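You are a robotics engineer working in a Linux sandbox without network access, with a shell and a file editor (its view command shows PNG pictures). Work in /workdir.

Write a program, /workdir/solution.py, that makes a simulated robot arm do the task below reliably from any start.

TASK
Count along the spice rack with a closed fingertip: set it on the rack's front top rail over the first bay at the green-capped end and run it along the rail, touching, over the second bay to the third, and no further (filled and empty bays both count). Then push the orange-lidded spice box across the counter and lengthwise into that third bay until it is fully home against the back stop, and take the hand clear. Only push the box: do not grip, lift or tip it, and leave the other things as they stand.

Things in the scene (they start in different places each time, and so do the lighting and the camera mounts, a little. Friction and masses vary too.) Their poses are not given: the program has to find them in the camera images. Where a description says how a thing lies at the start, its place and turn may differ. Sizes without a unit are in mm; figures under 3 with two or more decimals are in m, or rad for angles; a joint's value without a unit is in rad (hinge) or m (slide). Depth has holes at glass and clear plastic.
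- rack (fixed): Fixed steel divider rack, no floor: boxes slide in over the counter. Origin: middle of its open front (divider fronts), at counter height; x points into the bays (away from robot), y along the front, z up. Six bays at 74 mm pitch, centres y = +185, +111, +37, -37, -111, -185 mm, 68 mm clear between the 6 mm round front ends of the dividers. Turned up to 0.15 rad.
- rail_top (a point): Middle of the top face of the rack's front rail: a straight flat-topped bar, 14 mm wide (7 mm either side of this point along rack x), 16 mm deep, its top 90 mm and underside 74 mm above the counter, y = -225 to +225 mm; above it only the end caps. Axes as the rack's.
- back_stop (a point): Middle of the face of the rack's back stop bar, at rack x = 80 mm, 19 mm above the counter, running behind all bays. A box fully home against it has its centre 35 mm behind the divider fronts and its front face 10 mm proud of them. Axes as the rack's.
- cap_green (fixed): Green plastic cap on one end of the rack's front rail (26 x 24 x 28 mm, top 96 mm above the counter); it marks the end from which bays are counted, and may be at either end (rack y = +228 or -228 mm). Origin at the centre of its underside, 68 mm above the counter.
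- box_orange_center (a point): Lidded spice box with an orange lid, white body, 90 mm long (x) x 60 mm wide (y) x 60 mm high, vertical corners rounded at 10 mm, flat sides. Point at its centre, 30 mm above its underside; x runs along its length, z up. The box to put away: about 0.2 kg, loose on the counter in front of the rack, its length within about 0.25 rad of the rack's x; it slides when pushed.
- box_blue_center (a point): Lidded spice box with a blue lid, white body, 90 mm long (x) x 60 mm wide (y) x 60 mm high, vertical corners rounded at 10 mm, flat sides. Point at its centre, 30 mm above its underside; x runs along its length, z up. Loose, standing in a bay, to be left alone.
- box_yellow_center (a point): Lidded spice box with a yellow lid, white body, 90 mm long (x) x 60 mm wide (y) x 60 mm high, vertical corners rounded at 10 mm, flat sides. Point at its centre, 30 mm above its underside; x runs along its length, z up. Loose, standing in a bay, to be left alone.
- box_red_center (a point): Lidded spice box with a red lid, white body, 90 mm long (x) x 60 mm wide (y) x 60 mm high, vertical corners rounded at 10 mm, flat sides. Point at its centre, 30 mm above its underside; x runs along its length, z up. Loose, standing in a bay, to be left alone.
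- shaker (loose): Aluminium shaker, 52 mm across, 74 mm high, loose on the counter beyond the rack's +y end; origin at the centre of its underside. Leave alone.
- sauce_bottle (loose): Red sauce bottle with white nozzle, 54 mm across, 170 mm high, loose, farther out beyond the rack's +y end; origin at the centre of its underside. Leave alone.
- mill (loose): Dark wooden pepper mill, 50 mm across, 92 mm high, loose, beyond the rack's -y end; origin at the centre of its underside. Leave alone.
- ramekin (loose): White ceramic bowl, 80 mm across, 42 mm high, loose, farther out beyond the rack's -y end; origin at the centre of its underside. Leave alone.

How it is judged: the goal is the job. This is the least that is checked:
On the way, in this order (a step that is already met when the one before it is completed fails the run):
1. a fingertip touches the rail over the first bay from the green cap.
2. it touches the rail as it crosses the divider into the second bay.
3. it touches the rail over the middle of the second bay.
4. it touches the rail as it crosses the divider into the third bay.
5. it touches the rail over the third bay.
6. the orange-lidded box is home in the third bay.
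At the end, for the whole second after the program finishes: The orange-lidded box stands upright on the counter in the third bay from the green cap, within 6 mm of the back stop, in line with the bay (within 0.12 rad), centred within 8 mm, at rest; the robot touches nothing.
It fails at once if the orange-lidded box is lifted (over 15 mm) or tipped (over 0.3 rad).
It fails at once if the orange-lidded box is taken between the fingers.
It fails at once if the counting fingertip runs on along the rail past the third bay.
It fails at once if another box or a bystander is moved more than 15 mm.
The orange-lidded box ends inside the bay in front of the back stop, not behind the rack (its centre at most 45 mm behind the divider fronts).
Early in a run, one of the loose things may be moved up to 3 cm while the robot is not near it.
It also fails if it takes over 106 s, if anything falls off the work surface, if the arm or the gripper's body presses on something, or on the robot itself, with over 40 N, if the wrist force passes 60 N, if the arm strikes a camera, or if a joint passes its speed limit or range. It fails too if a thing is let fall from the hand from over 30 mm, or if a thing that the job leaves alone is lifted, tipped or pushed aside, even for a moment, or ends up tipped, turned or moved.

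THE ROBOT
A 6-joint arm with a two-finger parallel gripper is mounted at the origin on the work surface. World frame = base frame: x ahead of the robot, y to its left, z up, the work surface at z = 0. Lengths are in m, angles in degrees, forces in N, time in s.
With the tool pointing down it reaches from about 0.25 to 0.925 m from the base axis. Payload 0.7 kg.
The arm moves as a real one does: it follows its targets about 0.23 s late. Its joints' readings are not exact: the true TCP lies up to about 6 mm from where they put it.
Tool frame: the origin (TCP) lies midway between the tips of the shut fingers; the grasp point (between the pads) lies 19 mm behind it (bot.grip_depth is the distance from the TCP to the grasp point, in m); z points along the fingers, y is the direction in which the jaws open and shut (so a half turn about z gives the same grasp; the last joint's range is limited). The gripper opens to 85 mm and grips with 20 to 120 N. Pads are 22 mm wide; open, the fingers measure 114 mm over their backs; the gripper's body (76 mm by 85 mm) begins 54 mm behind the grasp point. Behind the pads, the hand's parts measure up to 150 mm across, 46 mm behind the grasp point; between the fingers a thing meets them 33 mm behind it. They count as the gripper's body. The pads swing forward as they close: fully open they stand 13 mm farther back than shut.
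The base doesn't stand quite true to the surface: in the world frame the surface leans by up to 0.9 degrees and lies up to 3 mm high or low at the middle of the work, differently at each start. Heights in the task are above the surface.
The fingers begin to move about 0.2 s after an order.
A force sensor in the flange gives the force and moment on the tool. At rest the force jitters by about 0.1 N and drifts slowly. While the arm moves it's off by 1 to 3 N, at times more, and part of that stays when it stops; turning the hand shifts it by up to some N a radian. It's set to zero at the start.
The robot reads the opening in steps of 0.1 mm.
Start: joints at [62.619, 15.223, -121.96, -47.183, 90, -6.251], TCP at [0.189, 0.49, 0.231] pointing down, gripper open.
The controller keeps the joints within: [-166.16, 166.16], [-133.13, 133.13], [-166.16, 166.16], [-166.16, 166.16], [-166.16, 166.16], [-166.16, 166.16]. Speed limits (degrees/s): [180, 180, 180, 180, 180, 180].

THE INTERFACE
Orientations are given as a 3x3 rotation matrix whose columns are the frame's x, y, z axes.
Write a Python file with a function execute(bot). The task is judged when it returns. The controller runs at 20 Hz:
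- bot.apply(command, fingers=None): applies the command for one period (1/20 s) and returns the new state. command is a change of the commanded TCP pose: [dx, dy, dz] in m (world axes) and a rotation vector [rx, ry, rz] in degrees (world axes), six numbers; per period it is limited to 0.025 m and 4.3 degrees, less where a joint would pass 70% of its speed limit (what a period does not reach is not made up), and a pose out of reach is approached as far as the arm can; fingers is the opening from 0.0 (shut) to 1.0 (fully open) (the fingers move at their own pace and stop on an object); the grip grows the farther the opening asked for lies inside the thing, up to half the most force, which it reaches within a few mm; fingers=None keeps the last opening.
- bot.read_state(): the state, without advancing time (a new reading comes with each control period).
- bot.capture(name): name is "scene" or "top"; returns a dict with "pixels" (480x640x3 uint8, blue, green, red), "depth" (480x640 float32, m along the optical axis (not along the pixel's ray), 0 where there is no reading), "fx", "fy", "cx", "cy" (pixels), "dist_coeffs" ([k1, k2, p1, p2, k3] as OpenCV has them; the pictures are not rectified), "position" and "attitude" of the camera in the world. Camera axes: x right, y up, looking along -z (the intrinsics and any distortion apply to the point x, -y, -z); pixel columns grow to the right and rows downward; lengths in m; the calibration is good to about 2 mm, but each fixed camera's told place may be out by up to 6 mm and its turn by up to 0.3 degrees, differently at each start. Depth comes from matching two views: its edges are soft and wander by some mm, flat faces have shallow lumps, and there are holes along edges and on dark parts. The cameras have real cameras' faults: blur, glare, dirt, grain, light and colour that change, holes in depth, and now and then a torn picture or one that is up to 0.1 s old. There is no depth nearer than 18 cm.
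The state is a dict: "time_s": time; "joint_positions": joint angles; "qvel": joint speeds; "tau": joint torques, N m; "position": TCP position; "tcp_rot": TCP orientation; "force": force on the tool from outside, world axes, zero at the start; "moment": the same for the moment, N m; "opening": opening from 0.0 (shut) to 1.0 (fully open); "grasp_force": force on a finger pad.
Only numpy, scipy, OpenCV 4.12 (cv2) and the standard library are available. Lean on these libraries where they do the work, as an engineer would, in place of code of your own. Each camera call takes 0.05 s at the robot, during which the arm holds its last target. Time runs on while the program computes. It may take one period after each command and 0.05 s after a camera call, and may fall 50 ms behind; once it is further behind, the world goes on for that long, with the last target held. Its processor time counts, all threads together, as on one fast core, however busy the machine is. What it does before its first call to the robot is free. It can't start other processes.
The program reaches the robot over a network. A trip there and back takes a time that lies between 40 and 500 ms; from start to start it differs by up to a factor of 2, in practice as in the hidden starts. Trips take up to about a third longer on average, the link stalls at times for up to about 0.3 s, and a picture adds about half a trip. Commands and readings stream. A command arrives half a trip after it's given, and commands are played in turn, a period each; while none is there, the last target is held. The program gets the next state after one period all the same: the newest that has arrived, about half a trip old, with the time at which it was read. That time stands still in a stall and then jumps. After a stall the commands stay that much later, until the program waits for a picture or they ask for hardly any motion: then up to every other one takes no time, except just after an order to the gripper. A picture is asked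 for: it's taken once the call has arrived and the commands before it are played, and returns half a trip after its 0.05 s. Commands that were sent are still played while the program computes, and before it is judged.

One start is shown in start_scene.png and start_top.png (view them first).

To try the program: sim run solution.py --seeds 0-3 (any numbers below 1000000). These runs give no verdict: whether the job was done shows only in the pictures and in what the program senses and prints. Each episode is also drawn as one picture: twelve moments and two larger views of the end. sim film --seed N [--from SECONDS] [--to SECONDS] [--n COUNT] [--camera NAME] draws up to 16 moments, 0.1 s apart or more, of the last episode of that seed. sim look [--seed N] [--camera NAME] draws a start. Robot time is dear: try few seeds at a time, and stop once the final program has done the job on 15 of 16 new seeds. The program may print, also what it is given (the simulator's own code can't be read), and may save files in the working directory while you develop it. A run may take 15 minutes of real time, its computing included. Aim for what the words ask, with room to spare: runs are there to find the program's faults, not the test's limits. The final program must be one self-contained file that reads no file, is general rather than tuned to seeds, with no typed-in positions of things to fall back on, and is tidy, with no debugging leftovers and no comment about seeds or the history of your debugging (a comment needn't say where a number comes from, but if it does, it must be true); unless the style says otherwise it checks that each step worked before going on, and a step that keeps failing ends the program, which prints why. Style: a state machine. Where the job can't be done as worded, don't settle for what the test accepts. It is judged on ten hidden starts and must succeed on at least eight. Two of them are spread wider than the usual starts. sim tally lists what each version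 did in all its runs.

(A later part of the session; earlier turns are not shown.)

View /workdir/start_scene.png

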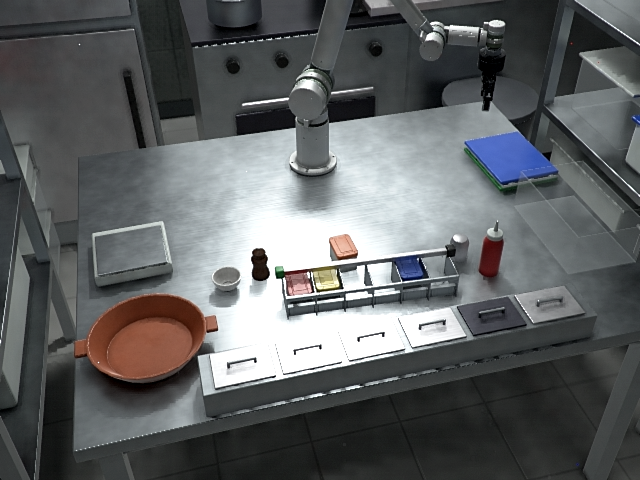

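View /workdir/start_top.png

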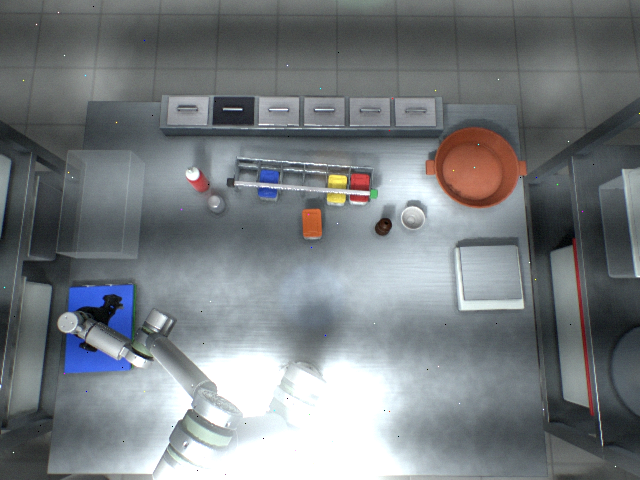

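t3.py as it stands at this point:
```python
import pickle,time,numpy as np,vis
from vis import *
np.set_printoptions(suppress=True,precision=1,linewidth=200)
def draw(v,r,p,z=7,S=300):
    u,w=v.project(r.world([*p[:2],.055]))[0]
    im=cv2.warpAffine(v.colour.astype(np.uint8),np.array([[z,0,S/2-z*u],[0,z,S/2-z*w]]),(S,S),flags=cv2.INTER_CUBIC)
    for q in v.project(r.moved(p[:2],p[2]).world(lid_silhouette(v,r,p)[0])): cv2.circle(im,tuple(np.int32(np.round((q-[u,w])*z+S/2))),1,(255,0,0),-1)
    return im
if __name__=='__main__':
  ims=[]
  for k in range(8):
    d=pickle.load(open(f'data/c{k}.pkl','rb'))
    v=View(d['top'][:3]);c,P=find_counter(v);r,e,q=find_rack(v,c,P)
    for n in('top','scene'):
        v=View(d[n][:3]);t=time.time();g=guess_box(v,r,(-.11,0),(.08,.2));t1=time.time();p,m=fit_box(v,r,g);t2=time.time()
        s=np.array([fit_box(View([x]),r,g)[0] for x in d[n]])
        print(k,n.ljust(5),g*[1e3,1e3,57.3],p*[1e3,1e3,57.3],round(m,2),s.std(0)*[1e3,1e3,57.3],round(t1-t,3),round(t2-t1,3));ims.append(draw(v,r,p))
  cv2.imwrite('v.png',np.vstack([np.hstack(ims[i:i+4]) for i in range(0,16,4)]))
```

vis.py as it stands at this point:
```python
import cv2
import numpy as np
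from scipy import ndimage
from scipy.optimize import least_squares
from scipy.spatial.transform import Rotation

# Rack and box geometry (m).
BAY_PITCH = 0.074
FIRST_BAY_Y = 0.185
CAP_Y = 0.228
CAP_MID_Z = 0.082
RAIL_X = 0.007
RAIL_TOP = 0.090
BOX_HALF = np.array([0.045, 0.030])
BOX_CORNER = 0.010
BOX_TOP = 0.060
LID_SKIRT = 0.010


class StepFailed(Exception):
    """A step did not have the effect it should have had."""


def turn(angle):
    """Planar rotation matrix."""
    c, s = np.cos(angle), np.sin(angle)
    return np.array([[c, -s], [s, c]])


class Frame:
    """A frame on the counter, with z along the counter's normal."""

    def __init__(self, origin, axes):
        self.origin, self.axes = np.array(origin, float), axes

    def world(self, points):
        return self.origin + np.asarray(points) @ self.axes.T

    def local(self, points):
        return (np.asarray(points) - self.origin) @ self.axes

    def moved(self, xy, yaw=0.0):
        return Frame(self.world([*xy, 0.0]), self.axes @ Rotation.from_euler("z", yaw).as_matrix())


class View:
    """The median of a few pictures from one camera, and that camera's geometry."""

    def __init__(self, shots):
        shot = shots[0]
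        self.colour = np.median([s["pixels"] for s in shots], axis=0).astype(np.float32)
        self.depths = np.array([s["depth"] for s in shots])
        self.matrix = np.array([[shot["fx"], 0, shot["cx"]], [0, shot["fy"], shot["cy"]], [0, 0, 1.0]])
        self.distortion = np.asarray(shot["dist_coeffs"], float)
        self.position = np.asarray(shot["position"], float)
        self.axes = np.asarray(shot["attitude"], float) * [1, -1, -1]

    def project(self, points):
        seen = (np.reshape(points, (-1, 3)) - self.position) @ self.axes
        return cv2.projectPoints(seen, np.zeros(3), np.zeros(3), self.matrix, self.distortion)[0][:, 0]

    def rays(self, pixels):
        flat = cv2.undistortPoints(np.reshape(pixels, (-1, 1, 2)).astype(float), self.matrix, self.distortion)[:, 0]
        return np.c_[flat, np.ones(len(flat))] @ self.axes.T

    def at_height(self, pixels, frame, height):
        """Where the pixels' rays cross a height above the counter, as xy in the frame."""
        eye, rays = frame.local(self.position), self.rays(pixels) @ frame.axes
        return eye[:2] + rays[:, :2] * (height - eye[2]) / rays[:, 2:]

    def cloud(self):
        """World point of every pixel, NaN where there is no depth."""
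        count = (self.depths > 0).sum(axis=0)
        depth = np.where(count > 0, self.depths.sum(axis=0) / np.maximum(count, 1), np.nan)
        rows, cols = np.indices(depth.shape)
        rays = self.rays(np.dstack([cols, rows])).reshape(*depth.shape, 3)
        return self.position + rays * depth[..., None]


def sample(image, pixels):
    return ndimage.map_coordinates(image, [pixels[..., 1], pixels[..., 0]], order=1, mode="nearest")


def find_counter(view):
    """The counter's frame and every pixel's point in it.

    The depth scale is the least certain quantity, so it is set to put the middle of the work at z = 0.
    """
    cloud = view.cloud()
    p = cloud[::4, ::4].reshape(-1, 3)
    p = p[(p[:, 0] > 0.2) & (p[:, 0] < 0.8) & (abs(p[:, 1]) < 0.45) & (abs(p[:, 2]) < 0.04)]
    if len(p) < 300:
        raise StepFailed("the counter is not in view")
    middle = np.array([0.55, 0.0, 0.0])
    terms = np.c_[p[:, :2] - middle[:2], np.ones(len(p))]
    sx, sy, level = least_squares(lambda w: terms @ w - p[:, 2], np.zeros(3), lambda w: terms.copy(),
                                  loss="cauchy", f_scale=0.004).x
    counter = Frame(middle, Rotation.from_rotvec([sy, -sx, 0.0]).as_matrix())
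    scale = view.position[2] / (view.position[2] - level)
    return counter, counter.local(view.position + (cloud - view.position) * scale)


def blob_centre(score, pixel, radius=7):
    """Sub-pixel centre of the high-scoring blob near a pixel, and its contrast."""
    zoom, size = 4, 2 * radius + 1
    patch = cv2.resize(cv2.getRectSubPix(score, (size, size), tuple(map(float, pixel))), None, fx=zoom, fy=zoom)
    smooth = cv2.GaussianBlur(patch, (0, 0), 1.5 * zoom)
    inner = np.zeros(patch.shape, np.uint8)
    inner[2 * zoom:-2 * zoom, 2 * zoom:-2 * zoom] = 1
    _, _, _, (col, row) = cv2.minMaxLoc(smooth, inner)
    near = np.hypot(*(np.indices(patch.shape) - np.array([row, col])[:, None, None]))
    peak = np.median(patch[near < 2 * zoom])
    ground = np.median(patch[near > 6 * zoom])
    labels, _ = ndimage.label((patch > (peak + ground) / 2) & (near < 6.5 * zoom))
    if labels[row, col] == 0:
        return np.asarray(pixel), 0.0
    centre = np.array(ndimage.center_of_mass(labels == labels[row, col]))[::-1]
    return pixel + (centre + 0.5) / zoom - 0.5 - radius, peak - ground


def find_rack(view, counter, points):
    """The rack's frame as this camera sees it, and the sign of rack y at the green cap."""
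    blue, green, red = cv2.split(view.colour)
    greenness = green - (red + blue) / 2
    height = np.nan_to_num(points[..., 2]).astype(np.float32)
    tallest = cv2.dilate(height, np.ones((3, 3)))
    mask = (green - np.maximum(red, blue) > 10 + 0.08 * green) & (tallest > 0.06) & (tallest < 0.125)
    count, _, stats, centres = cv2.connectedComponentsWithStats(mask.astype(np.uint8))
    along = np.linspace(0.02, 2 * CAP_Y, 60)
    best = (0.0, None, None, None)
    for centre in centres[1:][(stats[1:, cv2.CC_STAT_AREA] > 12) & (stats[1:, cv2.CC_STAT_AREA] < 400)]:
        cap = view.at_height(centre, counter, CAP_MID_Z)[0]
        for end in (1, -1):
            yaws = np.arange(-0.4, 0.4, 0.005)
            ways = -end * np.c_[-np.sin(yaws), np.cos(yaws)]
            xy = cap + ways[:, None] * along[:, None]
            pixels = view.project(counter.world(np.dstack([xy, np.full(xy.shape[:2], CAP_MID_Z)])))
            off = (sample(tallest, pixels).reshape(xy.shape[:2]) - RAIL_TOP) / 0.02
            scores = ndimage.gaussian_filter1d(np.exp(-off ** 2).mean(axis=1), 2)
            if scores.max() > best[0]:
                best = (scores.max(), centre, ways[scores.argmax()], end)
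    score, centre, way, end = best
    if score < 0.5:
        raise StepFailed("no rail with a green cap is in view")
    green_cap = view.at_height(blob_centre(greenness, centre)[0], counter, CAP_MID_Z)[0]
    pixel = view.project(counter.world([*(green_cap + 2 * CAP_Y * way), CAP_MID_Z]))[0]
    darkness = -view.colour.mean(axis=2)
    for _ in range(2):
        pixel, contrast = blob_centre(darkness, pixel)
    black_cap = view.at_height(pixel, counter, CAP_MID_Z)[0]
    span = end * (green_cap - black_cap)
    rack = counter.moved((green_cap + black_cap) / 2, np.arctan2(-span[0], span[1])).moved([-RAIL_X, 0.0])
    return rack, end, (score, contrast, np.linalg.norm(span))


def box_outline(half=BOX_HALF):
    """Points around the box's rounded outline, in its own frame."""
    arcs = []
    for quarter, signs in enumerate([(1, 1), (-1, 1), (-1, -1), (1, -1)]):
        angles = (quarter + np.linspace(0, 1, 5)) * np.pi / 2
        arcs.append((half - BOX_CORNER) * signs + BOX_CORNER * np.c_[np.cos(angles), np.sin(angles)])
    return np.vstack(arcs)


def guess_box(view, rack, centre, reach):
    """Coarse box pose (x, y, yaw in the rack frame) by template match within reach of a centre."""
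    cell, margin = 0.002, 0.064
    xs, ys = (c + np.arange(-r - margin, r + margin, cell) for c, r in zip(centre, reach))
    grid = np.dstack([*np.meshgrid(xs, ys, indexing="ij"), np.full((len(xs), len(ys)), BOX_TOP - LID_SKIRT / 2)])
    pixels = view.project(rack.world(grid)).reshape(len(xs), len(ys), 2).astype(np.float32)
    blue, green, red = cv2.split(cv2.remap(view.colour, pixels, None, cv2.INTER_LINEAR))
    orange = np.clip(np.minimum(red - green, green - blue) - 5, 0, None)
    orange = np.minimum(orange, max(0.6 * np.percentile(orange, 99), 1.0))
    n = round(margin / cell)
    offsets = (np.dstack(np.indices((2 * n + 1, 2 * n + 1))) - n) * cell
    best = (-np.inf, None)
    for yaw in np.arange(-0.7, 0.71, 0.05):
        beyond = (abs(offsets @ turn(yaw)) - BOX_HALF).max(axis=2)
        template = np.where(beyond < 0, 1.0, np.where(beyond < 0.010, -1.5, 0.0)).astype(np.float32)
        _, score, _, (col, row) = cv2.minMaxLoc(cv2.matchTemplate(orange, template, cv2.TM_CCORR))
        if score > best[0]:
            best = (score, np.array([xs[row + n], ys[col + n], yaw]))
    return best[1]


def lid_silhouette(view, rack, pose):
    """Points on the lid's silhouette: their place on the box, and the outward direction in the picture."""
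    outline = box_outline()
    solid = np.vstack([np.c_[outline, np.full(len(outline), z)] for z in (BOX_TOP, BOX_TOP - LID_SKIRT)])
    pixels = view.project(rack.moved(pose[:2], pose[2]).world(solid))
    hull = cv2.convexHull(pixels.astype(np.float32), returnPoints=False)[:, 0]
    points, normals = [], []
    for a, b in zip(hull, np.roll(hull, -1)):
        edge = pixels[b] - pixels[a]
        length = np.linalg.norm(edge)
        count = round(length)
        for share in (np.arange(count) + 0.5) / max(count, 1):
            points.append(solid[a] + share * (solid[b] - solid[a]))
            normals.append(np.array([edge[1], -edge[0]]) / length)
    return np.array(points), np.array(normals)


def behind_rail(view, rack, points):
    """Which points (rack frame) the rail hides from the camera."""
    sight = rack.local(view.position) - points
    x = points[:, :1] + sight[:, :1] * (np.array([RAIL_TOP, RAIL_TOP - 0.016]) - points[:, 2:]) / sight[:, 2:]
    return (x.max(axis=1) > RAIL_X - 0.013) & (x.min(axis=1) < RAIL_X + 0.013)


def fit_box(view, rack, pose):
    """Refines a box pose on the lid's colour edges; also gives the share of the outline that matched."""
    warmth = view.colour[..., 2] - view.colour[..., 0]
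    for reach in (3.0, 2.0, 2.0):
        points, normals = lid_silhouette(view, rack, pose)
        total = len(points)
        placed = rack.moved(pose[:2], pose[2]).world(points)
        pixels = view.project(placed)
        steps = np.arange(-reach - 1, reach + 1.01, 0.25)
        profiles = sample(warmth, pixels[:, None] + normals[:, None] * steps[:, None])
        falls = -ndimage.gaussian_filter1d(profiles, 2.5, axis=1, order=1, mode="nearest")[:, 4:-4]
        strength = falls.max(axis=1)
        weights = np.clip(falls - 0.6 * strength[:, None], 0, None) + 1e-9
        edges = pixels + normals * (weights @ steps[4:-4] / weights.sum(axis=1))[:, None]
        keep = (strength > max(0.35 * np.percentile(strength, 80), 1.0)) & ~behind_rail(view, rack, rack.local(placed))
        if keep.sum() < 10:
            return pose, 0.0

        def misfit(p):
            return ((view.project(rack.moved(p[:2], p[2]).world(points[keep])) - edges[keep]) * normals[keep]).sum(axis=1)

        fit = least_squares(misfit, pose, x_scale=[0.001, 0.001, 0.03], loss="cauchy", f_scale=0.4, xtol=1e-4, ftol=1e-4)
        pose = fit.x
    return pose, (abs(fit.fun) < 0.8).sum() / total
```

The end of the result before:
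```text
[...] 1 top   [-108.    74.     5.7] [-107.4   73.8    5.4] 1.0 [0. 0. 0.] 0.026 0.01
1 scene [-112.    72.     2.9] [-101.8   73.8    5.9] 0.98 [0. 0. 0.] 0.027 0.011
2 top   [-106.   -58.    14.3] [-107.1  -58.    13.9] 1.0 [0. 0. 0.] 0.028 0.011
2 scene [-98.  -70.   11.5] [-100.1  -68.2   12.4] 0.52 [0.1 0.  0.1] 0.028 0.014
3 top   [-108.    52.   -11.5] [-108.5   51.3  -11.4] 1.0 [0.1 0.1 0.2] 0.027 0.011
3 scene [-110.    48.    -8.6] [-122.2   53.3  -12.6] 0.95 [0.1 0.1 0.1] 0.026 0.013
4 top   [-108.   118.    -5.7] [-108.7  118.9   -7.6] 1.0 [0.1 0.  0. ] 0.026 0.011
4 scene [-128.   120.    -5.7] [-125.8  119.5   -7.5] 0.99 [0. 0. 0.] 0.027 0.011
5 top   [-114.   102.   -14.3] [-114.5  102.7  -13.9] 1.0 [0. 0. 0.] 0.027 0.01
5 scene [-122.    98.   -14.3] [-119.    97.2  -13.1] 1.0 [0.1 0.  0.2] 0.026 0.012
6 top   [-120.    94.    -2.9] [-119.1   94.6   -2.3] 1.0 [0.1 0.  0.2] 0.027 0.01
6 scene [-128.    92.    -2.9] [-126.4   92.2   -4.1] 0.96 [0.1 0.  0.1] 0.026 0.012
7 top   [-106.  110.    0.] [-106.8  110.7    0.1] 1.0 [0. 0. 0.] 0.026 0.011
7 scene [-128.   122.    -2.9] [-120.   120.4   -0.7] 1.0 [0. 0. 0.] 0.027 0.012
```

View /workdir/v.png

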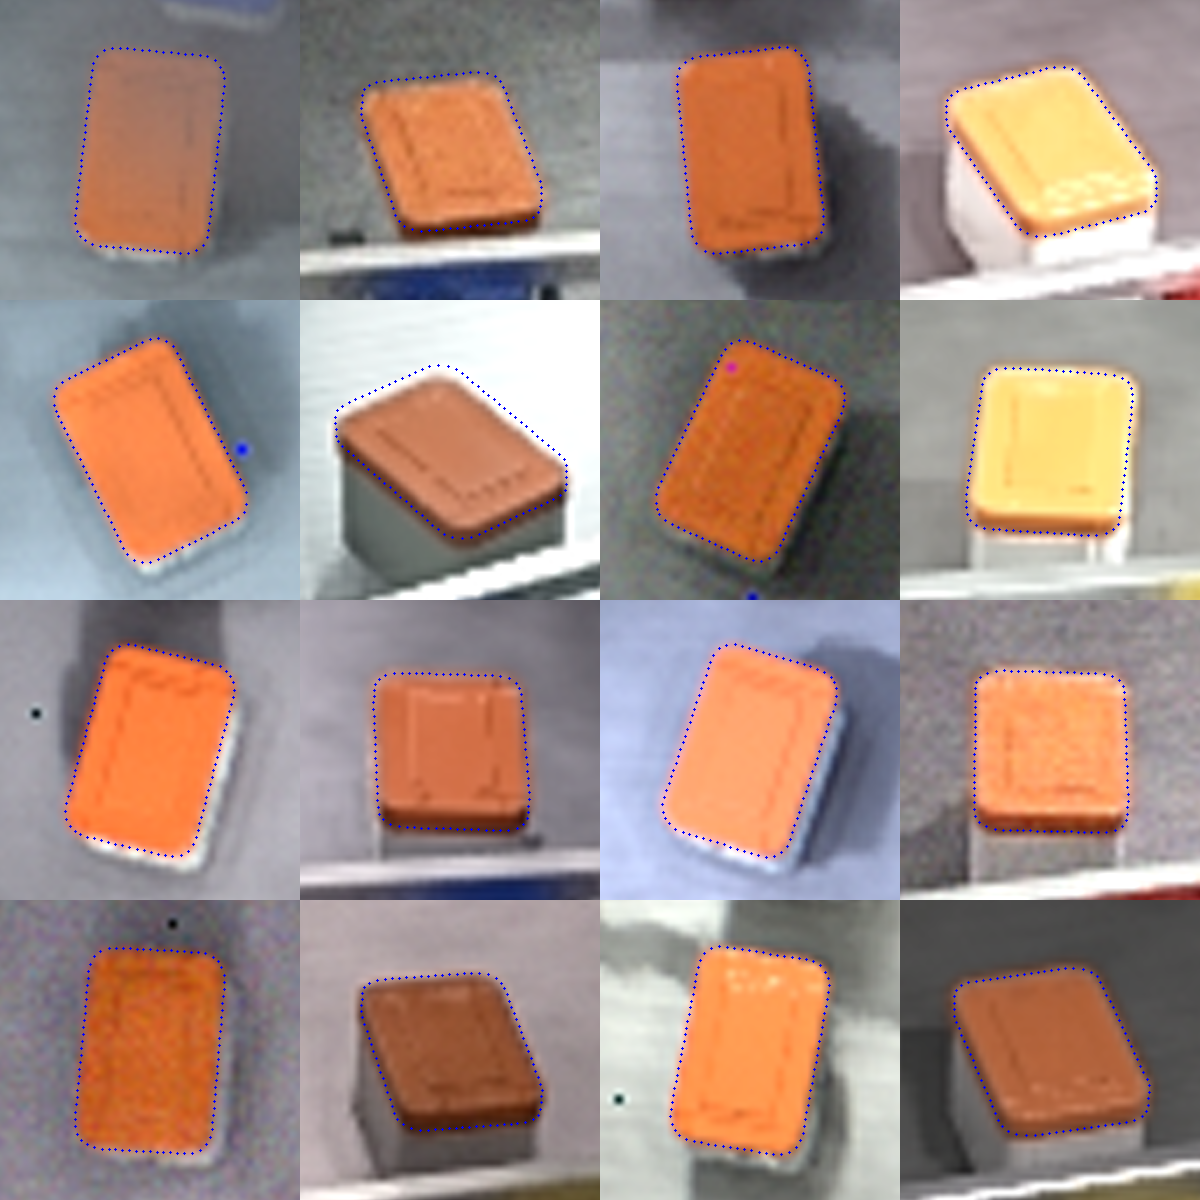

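```bash
cd /workdir; cat > arm0.py <<'E'
import pickle
def tool(rack,heading,lean):
    # tool y along heading (push direction), leaning back by lean
    return rack.axes@Rotation.from_euler('ZY',[heading,-lean]).as_matrix()@np.array([[0,1,0],[1,0,0],[0,0,-1.]])
def near(R,R0):
    R2=R@np.diag([-1.,-1,1]); return R if np.trace(R@R0.T)>np.trace(R2@R0.T) else R2
class A:
    def __init__(s,bot):
        s.bot=bot;s.s=bot.read_state();s.p=s.s['position'].copy();s.R=s.s['tcp_rot'].copy();s.log=[];s.tag=''
    def step(s,p,R=None):
        R=s.R if R is None else R
        s.s=s.bot.apply(np.r_[p-s.p,Rotation.from_matrix(R@s.R.T).as_rotvec(degrees=True)],0.0);s.p=np.array(p);s.R=R;s.log.append((s.tag,s.p,s.s))
    def move(s,p,R=None,v=.25,w=60):
        R=s.R if R is None else R
        p0,R0=s.p,s.R;rv=Rotation.from_matrix(R@R0.T).as_rotvec()
        n=int(max(np.linalg.norm(p-p0)/v,np.degrees(np.linalg.norm(rv))/w)*30)+3
        for i in range(1,n+1):
            t=i/n;t=t*t*(3-2*t);s.step(p0+t*(p-p0),Rotation.from_rotvec(rv*t).as_matrix()@R0)
    def hold(s,n):
        for i in range(n):s.step(s.p)
E
cat > e2.py <<'E'
def execute(bot):
    np.set_printoptions(suppress=True,precision=1,linewidth=200)
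    a=A(bot);v=View([bot.capture('top') for i in range(2)]);c,P=find_counter(v);r,e,q=find_rack(v,c,P);caps=[]
    b=fit_box(v,r,guess_box(v,r,(-.11,0),(.08,.2)))[0]
    sv=View([bot.capture('scene')]);bs=fit_box(sv,r,guess_box(sv,r,b[:2],(.03,.03)))[0];off=b-bs;print(r.origin*1e3,e,b*1e3,off*1e3)
    up=r.axes[:,2];R0=r.axes@np.diag([1.,-1,-1])
    for lean in(0,35):
        a.tag='';R=near(tool(r,e*np.pi/2,np.radians(lean)),R0)
        a.move(r.world([RAIL_X,e*.185,.2]),R);a.move(r.world([RAIL_X,e*.185,.104+.005*(lean>0)]));a.hold(12);f0=a.s['force'];a.tag=f'down{lean}'
        for i in range(200):
            a.step(a.p-up*.00015)
            if (a.s['force']-f0)@up>3:break
        a.hold(12);a.tag=f'slide{lean}';z=r.local(a.s['position'])[2]
        for i in range(148):
            f=(a.s['force']-f0)@up
            a.step(a.p-e*r.axes[:,1]*.001*min(1,(i+1)/10)+up*np.clip((f-8)*.00001,-.00015,.0003))
        a.hold(10);a.tag='';a.move(a.p+up*.06)
    sg=np.sign(b[1]);tag=0
    a.move(r.world([b[0],b[1]+sg*.07,.16]),near(tool(r,-sg*np.pi/2,0),R0))
    for lean,z in((0,.04),(0,.03),(0,.02),(10,.02),(20,.02),(30,.02),(40,.02)):
        R=near(tool(r,-sg*np.pi/2,np.radians(lean)),R0)
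        a.move(r.world([b[0],b[1]+sg*.072,z+z0(a,r,lean)]),R,v=.1);a.hold(6);a.tag=f'push{lean}_{z}'
        a.move(r.world([b[0],b[1]+sg*(.03-.002),z+z0(a,r,lean)]),v=.05);a.hold(8);a.tag=''
        sh=bot.capture('scene');sv=View([sh]);b,m=fit_box(sv,r,guess_box(sv,r,(b-off)[:2]+[0,-sg*.02],(.02,.03)));b=b+off
        t=r.local(a.s['position']);caps.append((sh,bot.capture('top'),b,a.s));print(lean,z,b*[1e3,1e3,57.3],round(m,2),'gap',round(sg*(t[1]-b[1])*1e3-30,1),t*1e3)
        a.move(a.p+sg*r.axes[:,1]*.02,v=.1)
    pickle.dump((a.log,caps,r.origin,r.axes,off),open('/workdir/exp2.pkl','wb'))
def z0(a,r,lean):
    return np.median([r.local(s['position'])[2] for t,p,s in a.log if t=='slide0'][-30:])-.09
E
python3 - <<'E'
s=open('/workdir/vis.py').read()
s=s.replace('''    blue, green, red = cv2.split(cv2.remap(view.colour, pixels, None, cv2.INTER_LINEAR))
    orange = np.clip(np.minimum(red - green, green - blue) - 5, 0, None)
    orange = np.minimum(orange, max(0.6 * np.percentile(orange, 99), 1.0))
''','''    orange = cv2.remap(view.warmth, pixels, None, cv2.INTER_LINEAR)
    orange = np.clip(orange - np.median(orange), 0, 50)
''')
s=s.replace('''    warmth = view.colour[..., 2] - view.colour[..., 0]
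''','').replace('sample(warmth,','sample(view.warmth,')
s=s.replace('''        self.depths =''','''        blue, _, red = cv2.split(self.colour)
        self.warmth = (red - blue) * np.sqrt(200 / (red + 20))
        self.depths =''')
s=s.replace('''            return ((view.project(rack.moved(p[:2], p[2]).world(points[keep])) - edges[keep]) * normals[keep]).sum(axis=1)

        fit = least_squares(misfit, pose, x_scale=[0.001, 0.001, 0.03], loss="cauchy", f_scale=0.4, xtol=1e-4, ftol=1e-4)
        pose = fit.x
    return pose, (abs(fit.fun) < 0.8).sum() / total''','''            model = view.project(rack.moved(p[:2], p[2]).world(points[keep]))
            return np.r_[((model - edges[keep]) * normals[keep]).sum(axis=1) + p[3], np.full(8, p[3])]

        fit = least_squares(misfit, [*pose, 0.0], x_scale=[0.001, 0.001, 0.03, 0.3], loss="cauchy", f_scale=0.5, xtol=1e-4, ftol=1e-4)
        pose = fit.x[:3]
    return pose, (abs(fit.fun[:-8]) < 0.8).sum() / total''')
open('/workdir/vis.py','w').write(s)
E
python3 t3.py; cat vis.py arm0.py e2.py > exp2.py; sim run exp2.py --seeds 3
```

```text
0 top   [-98.  126.    5.7] [-96.7 125.4   4.6] 1.0 [0.  0.  0.1] 0.027 0.013
0 scene [-128.   130.     2.9] [-114.2  129.9    4.4] 1.0 [0.1 0.1 0.2] 0.026 0.013
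1 top   [-108.    74.     5.7] [-107.4   73.6    5.4] 1.0 [0. 0. 0.] 0.026 0.012
1 scene [-92.   68.    8.6] [-102.8   74.5    6.2] 0.96 [0. 0. 0.] 0.026 0.015
2 top   [-106.   -58.    14.3] [-107.   -58.2   13.9] 0.98 [0. 0. 0.] 0.026 0.013
2 scene [-100.   -70.     8.6] [-94.5 -70.3  13.4] 0.89 [0. 0. 0.] 0.026 0.014
3 top   [-108.    52.   -14.3] [-108.5   51.2  -11.4] 1.0 [0.1 0.1 0.2] 0.025 0.013
3 scene [-110.    50.    -8.6] [-122.8   53.2  -12.3] 0.96 [0.1 0.1 0.1] 0.027 0.017
4 top   [-108.   120.    -5.7] [-108.4  119.1   -7.5] 1.0 [0. 0. 0.] 0.025 0.013
4 scene [-138.   122.    -8.6] [-124.9  119.6   -7.5] 1.0 [0. 0. 0.] 0.026 0.014
5 top   [-114.   104.   -14.3] [-114.5  102.6  -13.8] 1.0 [0. 0. 0.] 0.026 0.012
5 scene [-132.   100.   -14.3] [-118.5   96.9  -13.3] 1.0 [0.1 0.  0.2] 0.027 0.016
6 top   [-120.    96.    -2.9] [-118.9   94.5   -2.3] 1.0 [0.1 0.  0.2] 0.027 0.011
6 scene [-136.    94.    -2.9] [-125.    91.5   -2.6] 1.0 [0.  0.  0.1] 0.026 0.014
7 top   [-106.   112.     2.9] [-106.8  110.5    0.2] 1.0 [0. 0. 0.] 0.026 0.014
7 scene [-134.   124.    -2.9] [-120.1  120.3   -0.6] 1.0 [0. 0. 0.] 0.026 0.016
seed 3: ran (71.53 s, 0.09 s of it while the program computed)
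  peaks (forces smoothed over 0.04 s; joint_speed as a share of its limit): {'wrist_N': 19.54, 'joint_speed': 0.25}
  printed:
    [549.7 -24.   -0. ] -1 [-107.4   73.7   95.2] [ -4.5  -1.  -12.3]
    0 0.04 [-107.6   51.5    0.3] 0.83 gap 20.9 [-107.3  102.4   34.7]
    0 0.03 [-109.5   30.4   -2.6] 0.78 gap 19.7 [-107.4   80.1   24.8]
    0 0.02 [-110.3    4.8   -1.9] 0.7 gap 24.3 [-109.3   59.1   14.8]
    10 0.02 [-110.8  -13.7   -1.6] 0.77 gap 17.1 [-110.2   33.4   14.8]
    20 0.02 [-111.1  -28.9   -1.4] 0.91 gap 13.8 [-110.7   14.8   14.8]
    30 0.02 [-111.9  -42.7   -0.6] 0.93 gap 12.4 [-111.    -0.2   14.7]
    40 0.02 [-112.6  -53.9   -0.3] 0.94 gap 9.9 [-111.7  -13.9   14.7]
seed 3 drawn, picture: /workdir/pics/film_10_3.png
1 run
```

```bash
cd /workdir; cat > an4.py <<'E'
import pickle
from vis import *
from t3 import draw
import sys
log,caps,o,ax,off=pickle.load(open('exp2.pkl','rb'));r=Frame(o,ax)
np.set_printoptions(suppress=True,precision=1,linewidth=200)
last=None
for i,(t,p,s) in enumerate(log):
    if t.startswith('slide') and i%5==0 or t.startswith('down') and log[i+20][0]!=t and i%2==0 or t in('push0_0.03','push30_0.02') and i%3==0:
        print(t,round(s['time_s'],2),r.local(p)*1e3,np.round(r.local(s['position'])*1e3,2).tolist(),s['force']@ax,np.round(s['moment'],2).tolist(),s['qvel'][1:4])
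ims=[draw(View([c[0]]),r,c[2]-off,5,240) for c in caps];im2=[draw(View([c[1]]),r,c[2],4,240) for c in caps]
cv2.imwrite('v.png',np.vstack([np.hstack(ims),np.hstack(im2)]))
E
python3 an4.py
```

View /workdir/v.png

```text
down0 14.13 [   7.  -185.    82.7] [7.2, -184.6, 84.35] [ 0.  -1.4 -0.3] [-0.0, 0.02, -0.02] [ 0.4 -0.  -0.5]
down0 14.23 [   7.  -185.    82.4] [7.21, -184.61, 84.05] [ 0.3 -1.4 -0.3] [-0.01, 0.0, -0.01] [ 0.4 -0.  -0.5]
down0 14.33 [   7.  -185.    82.1] [7.21, -184.61, 83.76] [ 0.1 -1.2 -0. ] [-0.01, -0.01, -0.01] [ 0.4 -0.1 -0.5]
down0 14.43 [   7.  -185.    81.8] [7.24, -184.62, 83.61] [-1.7 -0.4  3.5] [0.19, 0.45, -0.01] [ 0.1 -0.2 -0.5]
down0 14.53 [   7.  -185.    81.8] [7.25, -184.64, 83.58] [-4.1  0.5  6.5] [0.37, 0.87, -0.0] [ 0.1 -0.1 -0.4]
down0 14.63 [   7.  -185.    81.8] [7.27, -184.65, 83.57] [-5.9  1.3  9.3] [0.52, 1.24, -0.01] [ 0.1 -0.1 -0.5]
down0 14.73 [   7.  -185.    81.8] [7.28, -184.65, 83.56] [-7.3  2.1 11.5] [0.64, 1.51, 0.0] [ 0.  -0.1 -0.4]
down0 14.83 [   7.  -185.    81.8] [7.28, -184.66, 83.55] [-8.1  2.2 12.1] [0.65, 1.6, 0.0] [ 0.  -0.1 -0.1]
down0 14.93 [   7.  -185.    81.8] [7.29, -184.66, 83.55] [-8.   2.3 12.5] [0.68, 1.62, -0.01] [ 0.  -0.  -0.1]
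down0 15.03 [   7.  -185.    81.8] [7.28, -184.66, 83.55] [-8.1  2.4 12.3] [0.68, 1.65, -0.0] [ 0. -0.  0.]
slide0 15.18 [   7.  -184.4   81.9] [7.28, -184.65, 83.55] [-8.2  2.4 12.5] [0.68, 1.64, -0.0] [ 0. -0.  0.]
slide0 15.43 [   7.  -181.4   82.2] [7.28, -184.65, 83.56] [-7.4  2.  12.1] [0.65, 1.51, 0.0] [-0.  -0.1 -0.3]
slide0 15.68 [   7.  -176.5   82.3] [7.25, -184.58, 83.58] [-3.  -2.2  7.2] [-0.14, 0.67, -0.01] [ 0.1 -0.3 -0.8]
slide0 15.93 [   7.  -171.5   82.2] [7.69, -182.49, 83.6] [-0.9 -7.9  7.1] [-1.12, 0.2, -0.02] [-0.  -0.8 -1.4]
slide0 16.18 [   7.  -166.5   82.2] [8.25, -179.26, 83.58] [ -1.4 -11.8  11. ] [-1.83, 0.29, -0.04] [-0.  -0.9 -1.4]
slide0 16.43 [   7.  -161.5   82.5] [8.8, -175.96, 83.58] [ -2.  -14.6  14.7] [-2.43, 0.32, -0.04] [-0.3 -0.9 -1. ]
slide0 16.68 [   7.  -156.5   82.8] [8.97, -170.7, 83.61] [ -0.  -13.4  12.6] [-2.2, -0.01, -0.05] [-0.4 -1.2 -0.8]
slide0 16.93 [   7.  -151.5   83. ] [8.9, -165.38, 83.65] [  0.3 -12.2  12.3] [-2.09, -0.05, -0.03] [-0.5 -1.2 -0.5]
slide0 17.18 [   7.  -146.5   83.2] [8.8, -160.15, 83.69] [  0.9 -12.   11.6] [-2.0, -0.06, -0.04] [-0.4 -1.2 -0.5]
slide0 17.43 [   7.  -141.5   83.4] [8.7, -154.93, 83.71] [  0.1 -11.9  11.3] [-1.93, -0.05, -0.03] [-0.4 -1.1 -0.6]
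slide0 17.68 [   7.  -136.5   83.6] [8.62, -149.77, 83.75] [  0.7 -11.7  11.4] [-1.87, -0.03, -0.03] [-0.4 -1.2 -0.6]
slide0 17.93 [   7.  -131.5   83.7] [8.54, -144.59, 83.77] [  0.6 -11.3  10.7] [-1.83, -0.05, -0.04] [-0.4 -1.1 -0.7]
slide0 18.18 [   7.  -126.5   83.9] [8.49, -139.43, 83.8] [  0.8 -12.   10.5] [-1.8, -0.05, -0.04] [-0.4 -1.1 -0.7]
slide0 18.43 [   7.  -121.5   84. ] [8.44, -134.29, 83.83] [  0.6 -11.4  10.3] [-1.74, -0.04, -0.03] [-0.4 -1.1 -0.6]
slide0 18.68 [   7.  -116.5   84.1] [8.4, -129.16, 83.87] [  0.3 -10.4   9.7] [-1.7, -0.03, -0.04] [-0.4 -1.1 -0.7]
slide0 18.93 [   7.  -111.5   84.2] [8.36, -124.05, 83.9] [  0.3 -10.9   9.9] [-1.67, -0.0, -0.04] [-0.4 -1.  -0.6]
slide0 19.18 [   7.  -106.5   84.4] [8.34, -118.94, 83.93] [  0.  -11.1   9.6] [-1.65, -0.01, -0.03] [-0.4 -1.  -0.6]
slide0 19.43 [   7.  -101.5   84.5] [8.31, -113.84, 83.95] [  0.2 -10.7   9.8] [-1.63, -0.03, -0.02] [-0.3 -0.9 -0.6]
slide0 19.68 [  7.  -96.5  84.5] [8.29, -108.75, 83.98] [  0.6 -10.1   9.7] [-1.61, -0.01, -0.02] [-0.3 -0.9 -0.6]
slide0 19.93 [  7.  -91.5  84.6] [8.27, -103.66, 84.0] [ 0.1 -9.8  9.7] [-1.58, -0.01, -0.01] [-0.3 -0.9 -0.5]
slide0 20.18 [  7.  -86.5  84.7] [8.28, -98.58, 84.05] [  0.2 -10.7   9.1] [-1.57, -0.01, -0.03] [-0.3 -0.8 -0.5]
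slide0 20.43 [  7.  -81.5  84.8] [8.25, -93.49, 84.06] [  0.1 -10.    8.9] [-1.54, 0.01, -0.04] [-0.3 -0.8 -0.5]
slide0 20.68 [  7.  -76.5  84.8] [8.25, -88.42, 84.09] [  0.1 -10.2   9. ] [-1.54, 0.01, -0.02] [-0.2 -0.8 -0.6]
slide0 20.93 [  7.  -71.5  84.9] [8.26, -83.36, 84.12] [  0.7 -10.    9.2] [-1.53, -0.01, -0.01] [-0.3 -0.8 -0.5]
slide0 21.18 [  7.  -66.5  85. ] [8.27, -78.28, 84.15] [ 0.3 -9.7  8.9] [-1.51, -0.02, -0.03] [-0.2 -0.7 -0.5]
slide0 21.43 [  7.  -61.5  85. ] [8.26, -73.23, 84.16] [ 0.5 -9.7  8.8] [-1.52, -0.01, -0.03] [-0.2 -0.7 -0.3]
slide0 21.68 [  7.  -56.5  85.1] [8.28, -68.16, 84.19] [ 0.2 -9.8  8.9] [-1.51, -0.01, -0.02] [-0.2 -0.6 -0.5]
slide0 21.93 [  7.  -51.5  85.1] [8.29, -63.11, 84.22] [ 0.2 -9.8  9.3] [-1.49, -0.01, -0.02] [-0.2 -0.6 -0.3]
slide0 22.18 [  7.  -46.5  85.2] [8.28, -58.04, 84.24] [ 0.2 -9.9  8.8] [-1.49, -0.01, -0.02] [-0.2 -0.6 -0.4]
slide0 22.43 [  7.  -41.5  85.2] [8.28, -52.98, 84.26] [-0.1 -9.5  8.9] [-1.5, -0.0, -0.01] [-0.2 -0.6 -0.4]
slide0 22.68 [  7.  -41.5  85.2] [8.29, -47.98, 84.28] [ 0.2 -9.9  9. ] [-1.48, 0.0, -0.03] [-0.2 -0.5 -0.3]
slide0 22.93 [  7.  -41.5  85.2] [8.29, -45.56, 84.3] [ 0.7 -9.5  8.5] [-1.46, -0.02, -0.02] [-0.  -0.1 -0.1]
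down35 33.33 [   7.  -185.    86.2] [7.12, -184.8, 87.84] [ 0.5 -1.6  0.4] [0.36, 0.03, -0.02] [ 0.4  0.1 -0.4]
down35 33.43 [   7.  -185.    85.9] [7.12, -184.8, 87.54] [ 0.4 -1.6  0.2] [0.38, 0.03, -0.0] [ 0.4  0.1 -0.3]
down35 33.53 [   7.  -185.    85.6] [7.15, -184.81, 87.3] [-0.1 -1.4  1.1] [0.33, 0.08, -0.05] [ 0.3  0.1 -0.6]
down35 33.63 [   7.  -185.    85.3] [7.19, -184.84, 87.19] [-1.6 -0.1  2.9] [0.27, 0.31, -0.19] [ 0.3 -0.  -0.6]
down35 33.73 [   7.  -185.    85.1] [7.23, -184.86, 87.1] [-3.1  1.1  5.2] [0.23, 0.54, -0.34] [ 0.3 -0.1 -0.6]
down35 33.83 [   7.  -185.    85.1] [7.28, -184.88, 87.03] [-4.7  2.4  7.5] [0.18, 0.83, -0.54] [ 0.3 -0.  -0.4]
down35 33.93 [   7.  -185.    85.1] [7.32, -184.9, 86.97] [-6.6  3.7  9.5] [0.18, 1.13, -0.73] [ 0.2 -0.  -0.5]
down35 34.03 [   7.  -185.    85.1] [7.36, -184.91, 86.94] [-7.8  4.6 10.7] [0.18, 1.33, -0.86] [ 0.1  0.  -0.2]
down35 34.13 [   7.  -185.    85.1] [7.36, -184.92, 86.92] [-8.5  4.9 11. ] [0.19, 1.41, -0.92] [ 0.   0.  -0.1]
down35 34.23 [   7.  -185.    85.1] [7.36, -184.93, 86.91] [-8.5  5.  11.5] [0.2, 1.46, -0.95] [ 0.   0.  -0.1]
slide35 34.43 [   7.  -184.4   85.2] [7.37, -184.92, 86.91] [-8.7  5.  11.4] [0.19, 1.49, -0.95] [-0. -0. -0.]
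slide35 34.68 [   7.  -181.4   85.4] [7.37, -184.92, 86.91] [-8.8  5.1 11.6] [0.2, 1.48, -0.97] [-0.  0.  0.]
slide35 34.93 [   7.  -176.5   85.5] [7.36, -184.94, 86.93] [-8.7  5.2 11.4] [0.25, 1.49, -0.97] [0.  0.  0.1]
slide35 35.18 [   7.  -171.5   85.5] [7.87, -183.22, 87.02] [-0.7 -7.3  6.4] [-1.19, 0.15, -0.12] [-0.   0.   1.1]
slide35 35.43 [   7.  -166.5   85.5] [8.84, -179.49, 86.89] [ -2.1 -10.5   9.9] [-2.09, 0.3, -0.27] [-0.2 -0.   0.9]
slide35 35.68 [   7.  -161.5   85.5] [9.77, -174.45, 86.97] [ 0.3 -9.6  8.9] [-1.79, 0.06, -0.11] [-0.7 -0.6  1.2]
slide35 35.93 [   7.  -156.5   85.5] [9.94, -169.32, 87.0] [-0.  -9.3  8.6] [-1.75, -0.0, -0.05] [-0.7 -0.7  1.3]
slide35 36.18 [   7.  -151.5   85.5] [10.02, -164.28, 87.05] [ 0.  -9.   8.4] [-1.75, -0.01, -0.03] [-0.6 -0.6  1.3]
slide35 36.43 [   7.  -146.5   85.5] [10.07, -159.28, 87.07] [-0.2 -9.3  8.7] [-1.79, -0.0, -0.05] [-0.7 -0.6  1.3]
slide35 36.68 [   7.  -141.5   85.6] [10.13, -154.29, 87.09] [ 0.  -9.5  8.8] [-1.81, -0.02, -0.05] [-0.6 -0.6  1.4]
slide35 36.93 [   7.  -136.5   85.6] [10.19, -149.28, 87.13] [  0.1 -10.2   9. ] [-1.84, -0.01, -0.05] [-0.7 -0.6  1.4]
slide35 37.18 [   7.  -131.5   85.6] [10.25, -144.28, 87.16] [ 0.6 -9.7  8.9] [-1.86, -0.02, -0.05] [-0.7 -0.5  1.5]
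slide35 37.43 [   7.  -126.5   85.6] [10.29, -139.26, 87.19] [  0.6 -10.4   9.1] [-1.88, -0.01, -0.05] [-0.7 -0.4  1.7]
slide35 37.68 [   7.  -121.5   85.7] [10.35, -134.24, 87.22] [  0.4 -10.2   8.8] [-1.87, -0.02, -0.06] [-0.7 -0.4  1.5]
slide35 37.93 [   7.  -116.5   85.7] [10.4, -129.23, 87.25] [ 0.2 -9.6  8.8] [-1.9, -0.02, -0.04] [-0.7 -0.4  1.6]
slide35 38.18 [   7.  -111.5   85.7] [10.45, -124.22, 87.28] [  0.1 -10.4   9. ] [-1.9, -0.01, -0.05] [-0.7 -0.3  1.7]
slide35 38.43 [   7.  -106.5   85.8] [10.5, -119.19, 87.32] [ -0.  -10.3   8.9] [-1.93, -0.01, -0.05] [-0.7 -0.3  1.7]
slide35 38.68 [   7.  -101.5   85.8] [10.55, -114.17, 87.34] [  0.3 -10.2   9.3] [-1.96, 0.0, -0.04] [-0.6 -0.3  1.8]
slide35 38.93 [  7.  -96.5  85.9] [10.6, -109.15, 87.37] [ -0.5 -10.3   9. ] [-1.93, -0.02, -0.05] [-0.7 -0.3  1.9]
slide35 39.18 [  7.  -91.5  85.9] [10.64, -104.12, 87.4] [  0.5 -10.7   9.7] [-1.96, -0.03, -0.04] [-0.7 -0.2  1.9]
slide35 39.43 [  7.  -86.5  86. ] [10.69, -99.08, 87.44] [  0.3 -10.6   9.4] [-1.97, -0.02, -0.03] [-0.7 -0.2  1.8]
slide35 39.68 [  7.  -81.5  86. ] [10.73, -94.05, 87.47] [ -0.1 -10.2   9.9] [-1.97, -0.01, -0.05] [-0.7 -0.1  1.9]
slide35 39.93 [  7.  -76.5  86.1] [10.77, -89.01, 87.5] [ -0.3 -10.4   9.5] [-1.95, -0.0, -0.05] [-0.6 -0.1  2.1]
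slide35 40.18 [  7.  -71.5  86.1] [10.81, -83.97, 87.54] [ -0.1 -10.5   9. ] [-1.97, -0.01, -0.04] [-0.7 -0.1  2.1]
slide35 40.43 [  7.  -66.5  86.2] [10.85, -78.93, 87.57] [  0.2 -10.5   8.9] [-1.96, -0.01, -0.05] [-0.7 -0.   2.1]
slide35 40.68 [  7.  -61.5  86.2] [10.88, -73.9, 87.6] [ -0.2 -10.5   9.5] [-1.98, -0.02, -0.03] [-0.7  0.   2.1]
slide35 40.93 [  7.  -56.5  86.3] [10.87, -68.89, 87.62] [  0.4 -10.1   9.6] [-2.0, -0.04, -0.03] [-0.7  0.   2.1]
slide35 41.18 [  7.  -51.5  86.3] [10.77, -63.89, 87.64] [  0.6 -10.5   9.5] [-2.06, -0.05, -0.01] [-0.7 -0.   2.2]
slide35 41.43 [  7.  -46.5  86.4] [10.61, -58.91, 87.67] [  0.8 -11.2   9.3] [-2.11, -0.11, -0.01] [-0.7  0.   2.3]
slide35 41.68 [  7.  -41.5  86.5] [10.37, -53.96, 87.69] [  0.1 -11.2  10.3] [-2.19, -0.11, 0.01] [-0.6  0.1  2.2]
slide35 41.93 [  7.  -41.5  86.5] [10.07, -49.06, 87.7] [  0.6 -11.7  11.2] [-2.31, -0.14, 0.03] [-0.6 -0.   2.1]
slide35 42.18 [  7.  -41.5  86.5] [9.91, -46.68, 87.72] [  0.8 -11.9  10.7] [-2.32, -0.16, 0.02] [-0.1 -0.   0.4]
push0_0.03 49.97 [-107.6  122.9   24.2] [-108.07, 123.51, 25.27] [ 0.4 -1.7 -0.3] [-0.02, 0.01, -0.02] [ 1.9  0.3 -2.2]
push0_0.03 50.12 [-107.6  120.    24.2] [-107.66, 123.75, 24.84] [-0.  -2.  -0.1] [-0.03, 0.01, -0.01] [ 0.4  0.1 -0.7]
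push0_0.03 50.27 [-107.6  115.3   24.2] [-107.47, 123.69, 24.86] [ 0.3 -1.9  0.1] [-0.02, 0.03, -0.02] [ 0.1 -0.  -0.4]
push0_0.03 50.42 [-107.6  109.3   24.2] [-107.23, 123.62, 24.94] [ 0.2 -1.5  0.1] [-0.0, 0.02, -0.02] [ 0.2  0.  -0.8]
push0_0.03 50.57 [-107.6  102.6   24.2] [-106.15, 119.91, 25.11] [ 0.  -1.3  0.2] [-0.01, -0.01, -0.03] [ 0.2  0.  -1. ]
push0_0.03 50.72 [-107.6   95.8   24.2] [-105.27, 113.48, 25.22] [ 0.  -1.3 -0.4] [-0.0, 0.01, -0.02] [ 0.2 -1.8 -1.1]
push0_0.03 50.87 [-107.6   89.6   24.2] [-106.38, 106.46, 24.95] [ 0.1 -1.4 -0.7] [-0.01, 0.01, -0.0] [ 0.3 -1.6 -1.2]
push0_0.03 51.02 [-107.6   84.3   24.2] [-106.88, 99.53, 24.86] [ 0.6 -1.  -0. ] [0.01, 0.0, 0.01] [ 0.2 -1.3 -1.3]
push0_0.03 51.17 [-107.6   80.8   24.2] [-107.12, 92.99, 24.82] [ 0.1 -0.9  0.1] [0.07, 0.0, -0.01] [ 0.2 -1.  -0.9]
push0_0.03 51.32 [-107.6   79.5   24.2] [-107.28, 87.29, 24.79] [ 0.5 -0.9 -0.2] [0.06, 0.01, -0.01] [ 0.1 -0.6 -0.7]
push0_0.03 51.47 [-107.6   79.5   24.2] [-107.34, 83.08, 24.78] [ 0.3 -1.  -0. ] [0.06, 0.02, -0.02] [ 0.1 -0.4 -0.5]
push0_0.03 51.62 [-107.6   79.5   24.2] [-107.38, 80.72, 24.76] [ 0.3 -0.6 -0.4] [0.07, 0.01, -0.01] [ 0.  -0.2 -0.2]
push30_0.02 63.85 [-111.1   42.5   14.2] [-110.49, 43.15, 16.82] [ 0.3 -1.4 -0.4] [0.33, 0.02, 0.0] [1.3 1.9 4.2]
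push30_0.02 64.0 [-111.1   39.6   14.2] [-110.7, 43.24, 15.84] [ 0.  -1.8 -0.3] [0.32, 0.03, -0.01] [1.1 0.6 1.1]
push30_0.02 64.15 [-111.1   34.9   14.2] [-110.93, 42.84, 15.13] [ 1.  -1.8 -0.2] [0.32, 0.02, 0.0] [ 0.8  0.  -0. ]
push30_0.02 64.3 [-111.1   28.9   14.2] [-111.28, 42.59, 14.34] [ 0.6 -1.6 -0.4] [0.32, 0.03, -0.0] [ 1.2 -0.  -3.4]
push30_0.02 64.45 [-111.1   22.2   14.2] [-109.74, 39.61, 14.72] [ 0.5 -1.1 -0.1] [0.34, 0.03, 0.01] [ 1.8  0.  -5.5]
push30_0.02 64.6 [-111.1   15.4   14.2] [-108.82, 33.35, 14.91] [ 0.5 -0.7  0.2] [0.33, 0.01, -0.0] [ 2.2 -2.  -6.2]
push30_0.02 64.75 [-111.1    9.1   14.2] [-109.95, 26.25, 14.78] [ 0.  -1.  -0.3] [0.34, 0.03, -0.0] [ 2.4 -1.8 -7. ]
push30_0.02 64.9 [-111.1    3.9   14.2] [-110.48, 19.27, 14.74] [ 0.5 -1.2  0.4] [0.31, 0.02, 0.0] [ 2.4 -1.4 -7.1]
push30_0.02 65.05 [-111.1    0.4   14.2] [-110.72, 12.73, 14.73] [ 0.1 -1.   0.2] [0.33, 0.01, -0.01] [ 2.2 -1.1 -6.4]
push30_0.02 65.2 [-111.1   -0.9   14.2] [-110.83, 7.12, 14.71] [ 0.1 -1.  -0.1] [0.38, 0.03, -0.01] [ 1.9 -0.7 -5. ]
push30_0.02 65.35 [-111.1   -0.9   14.2] [-110.91, 2.81, 14.68] [ 0.  -0.9 -0.1] [0.39, 0.03, 0.0] [ 1.2 -0.4 -3.5]
push30_0.02 65.5 [-111.1   -0.9   14.2] [-110.95, 0.39, 14.68] [ 0.4 -1.1 -0.4] [0.4, 0.0, 0.01] [ 0.5 -0.2 -1.4]
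```

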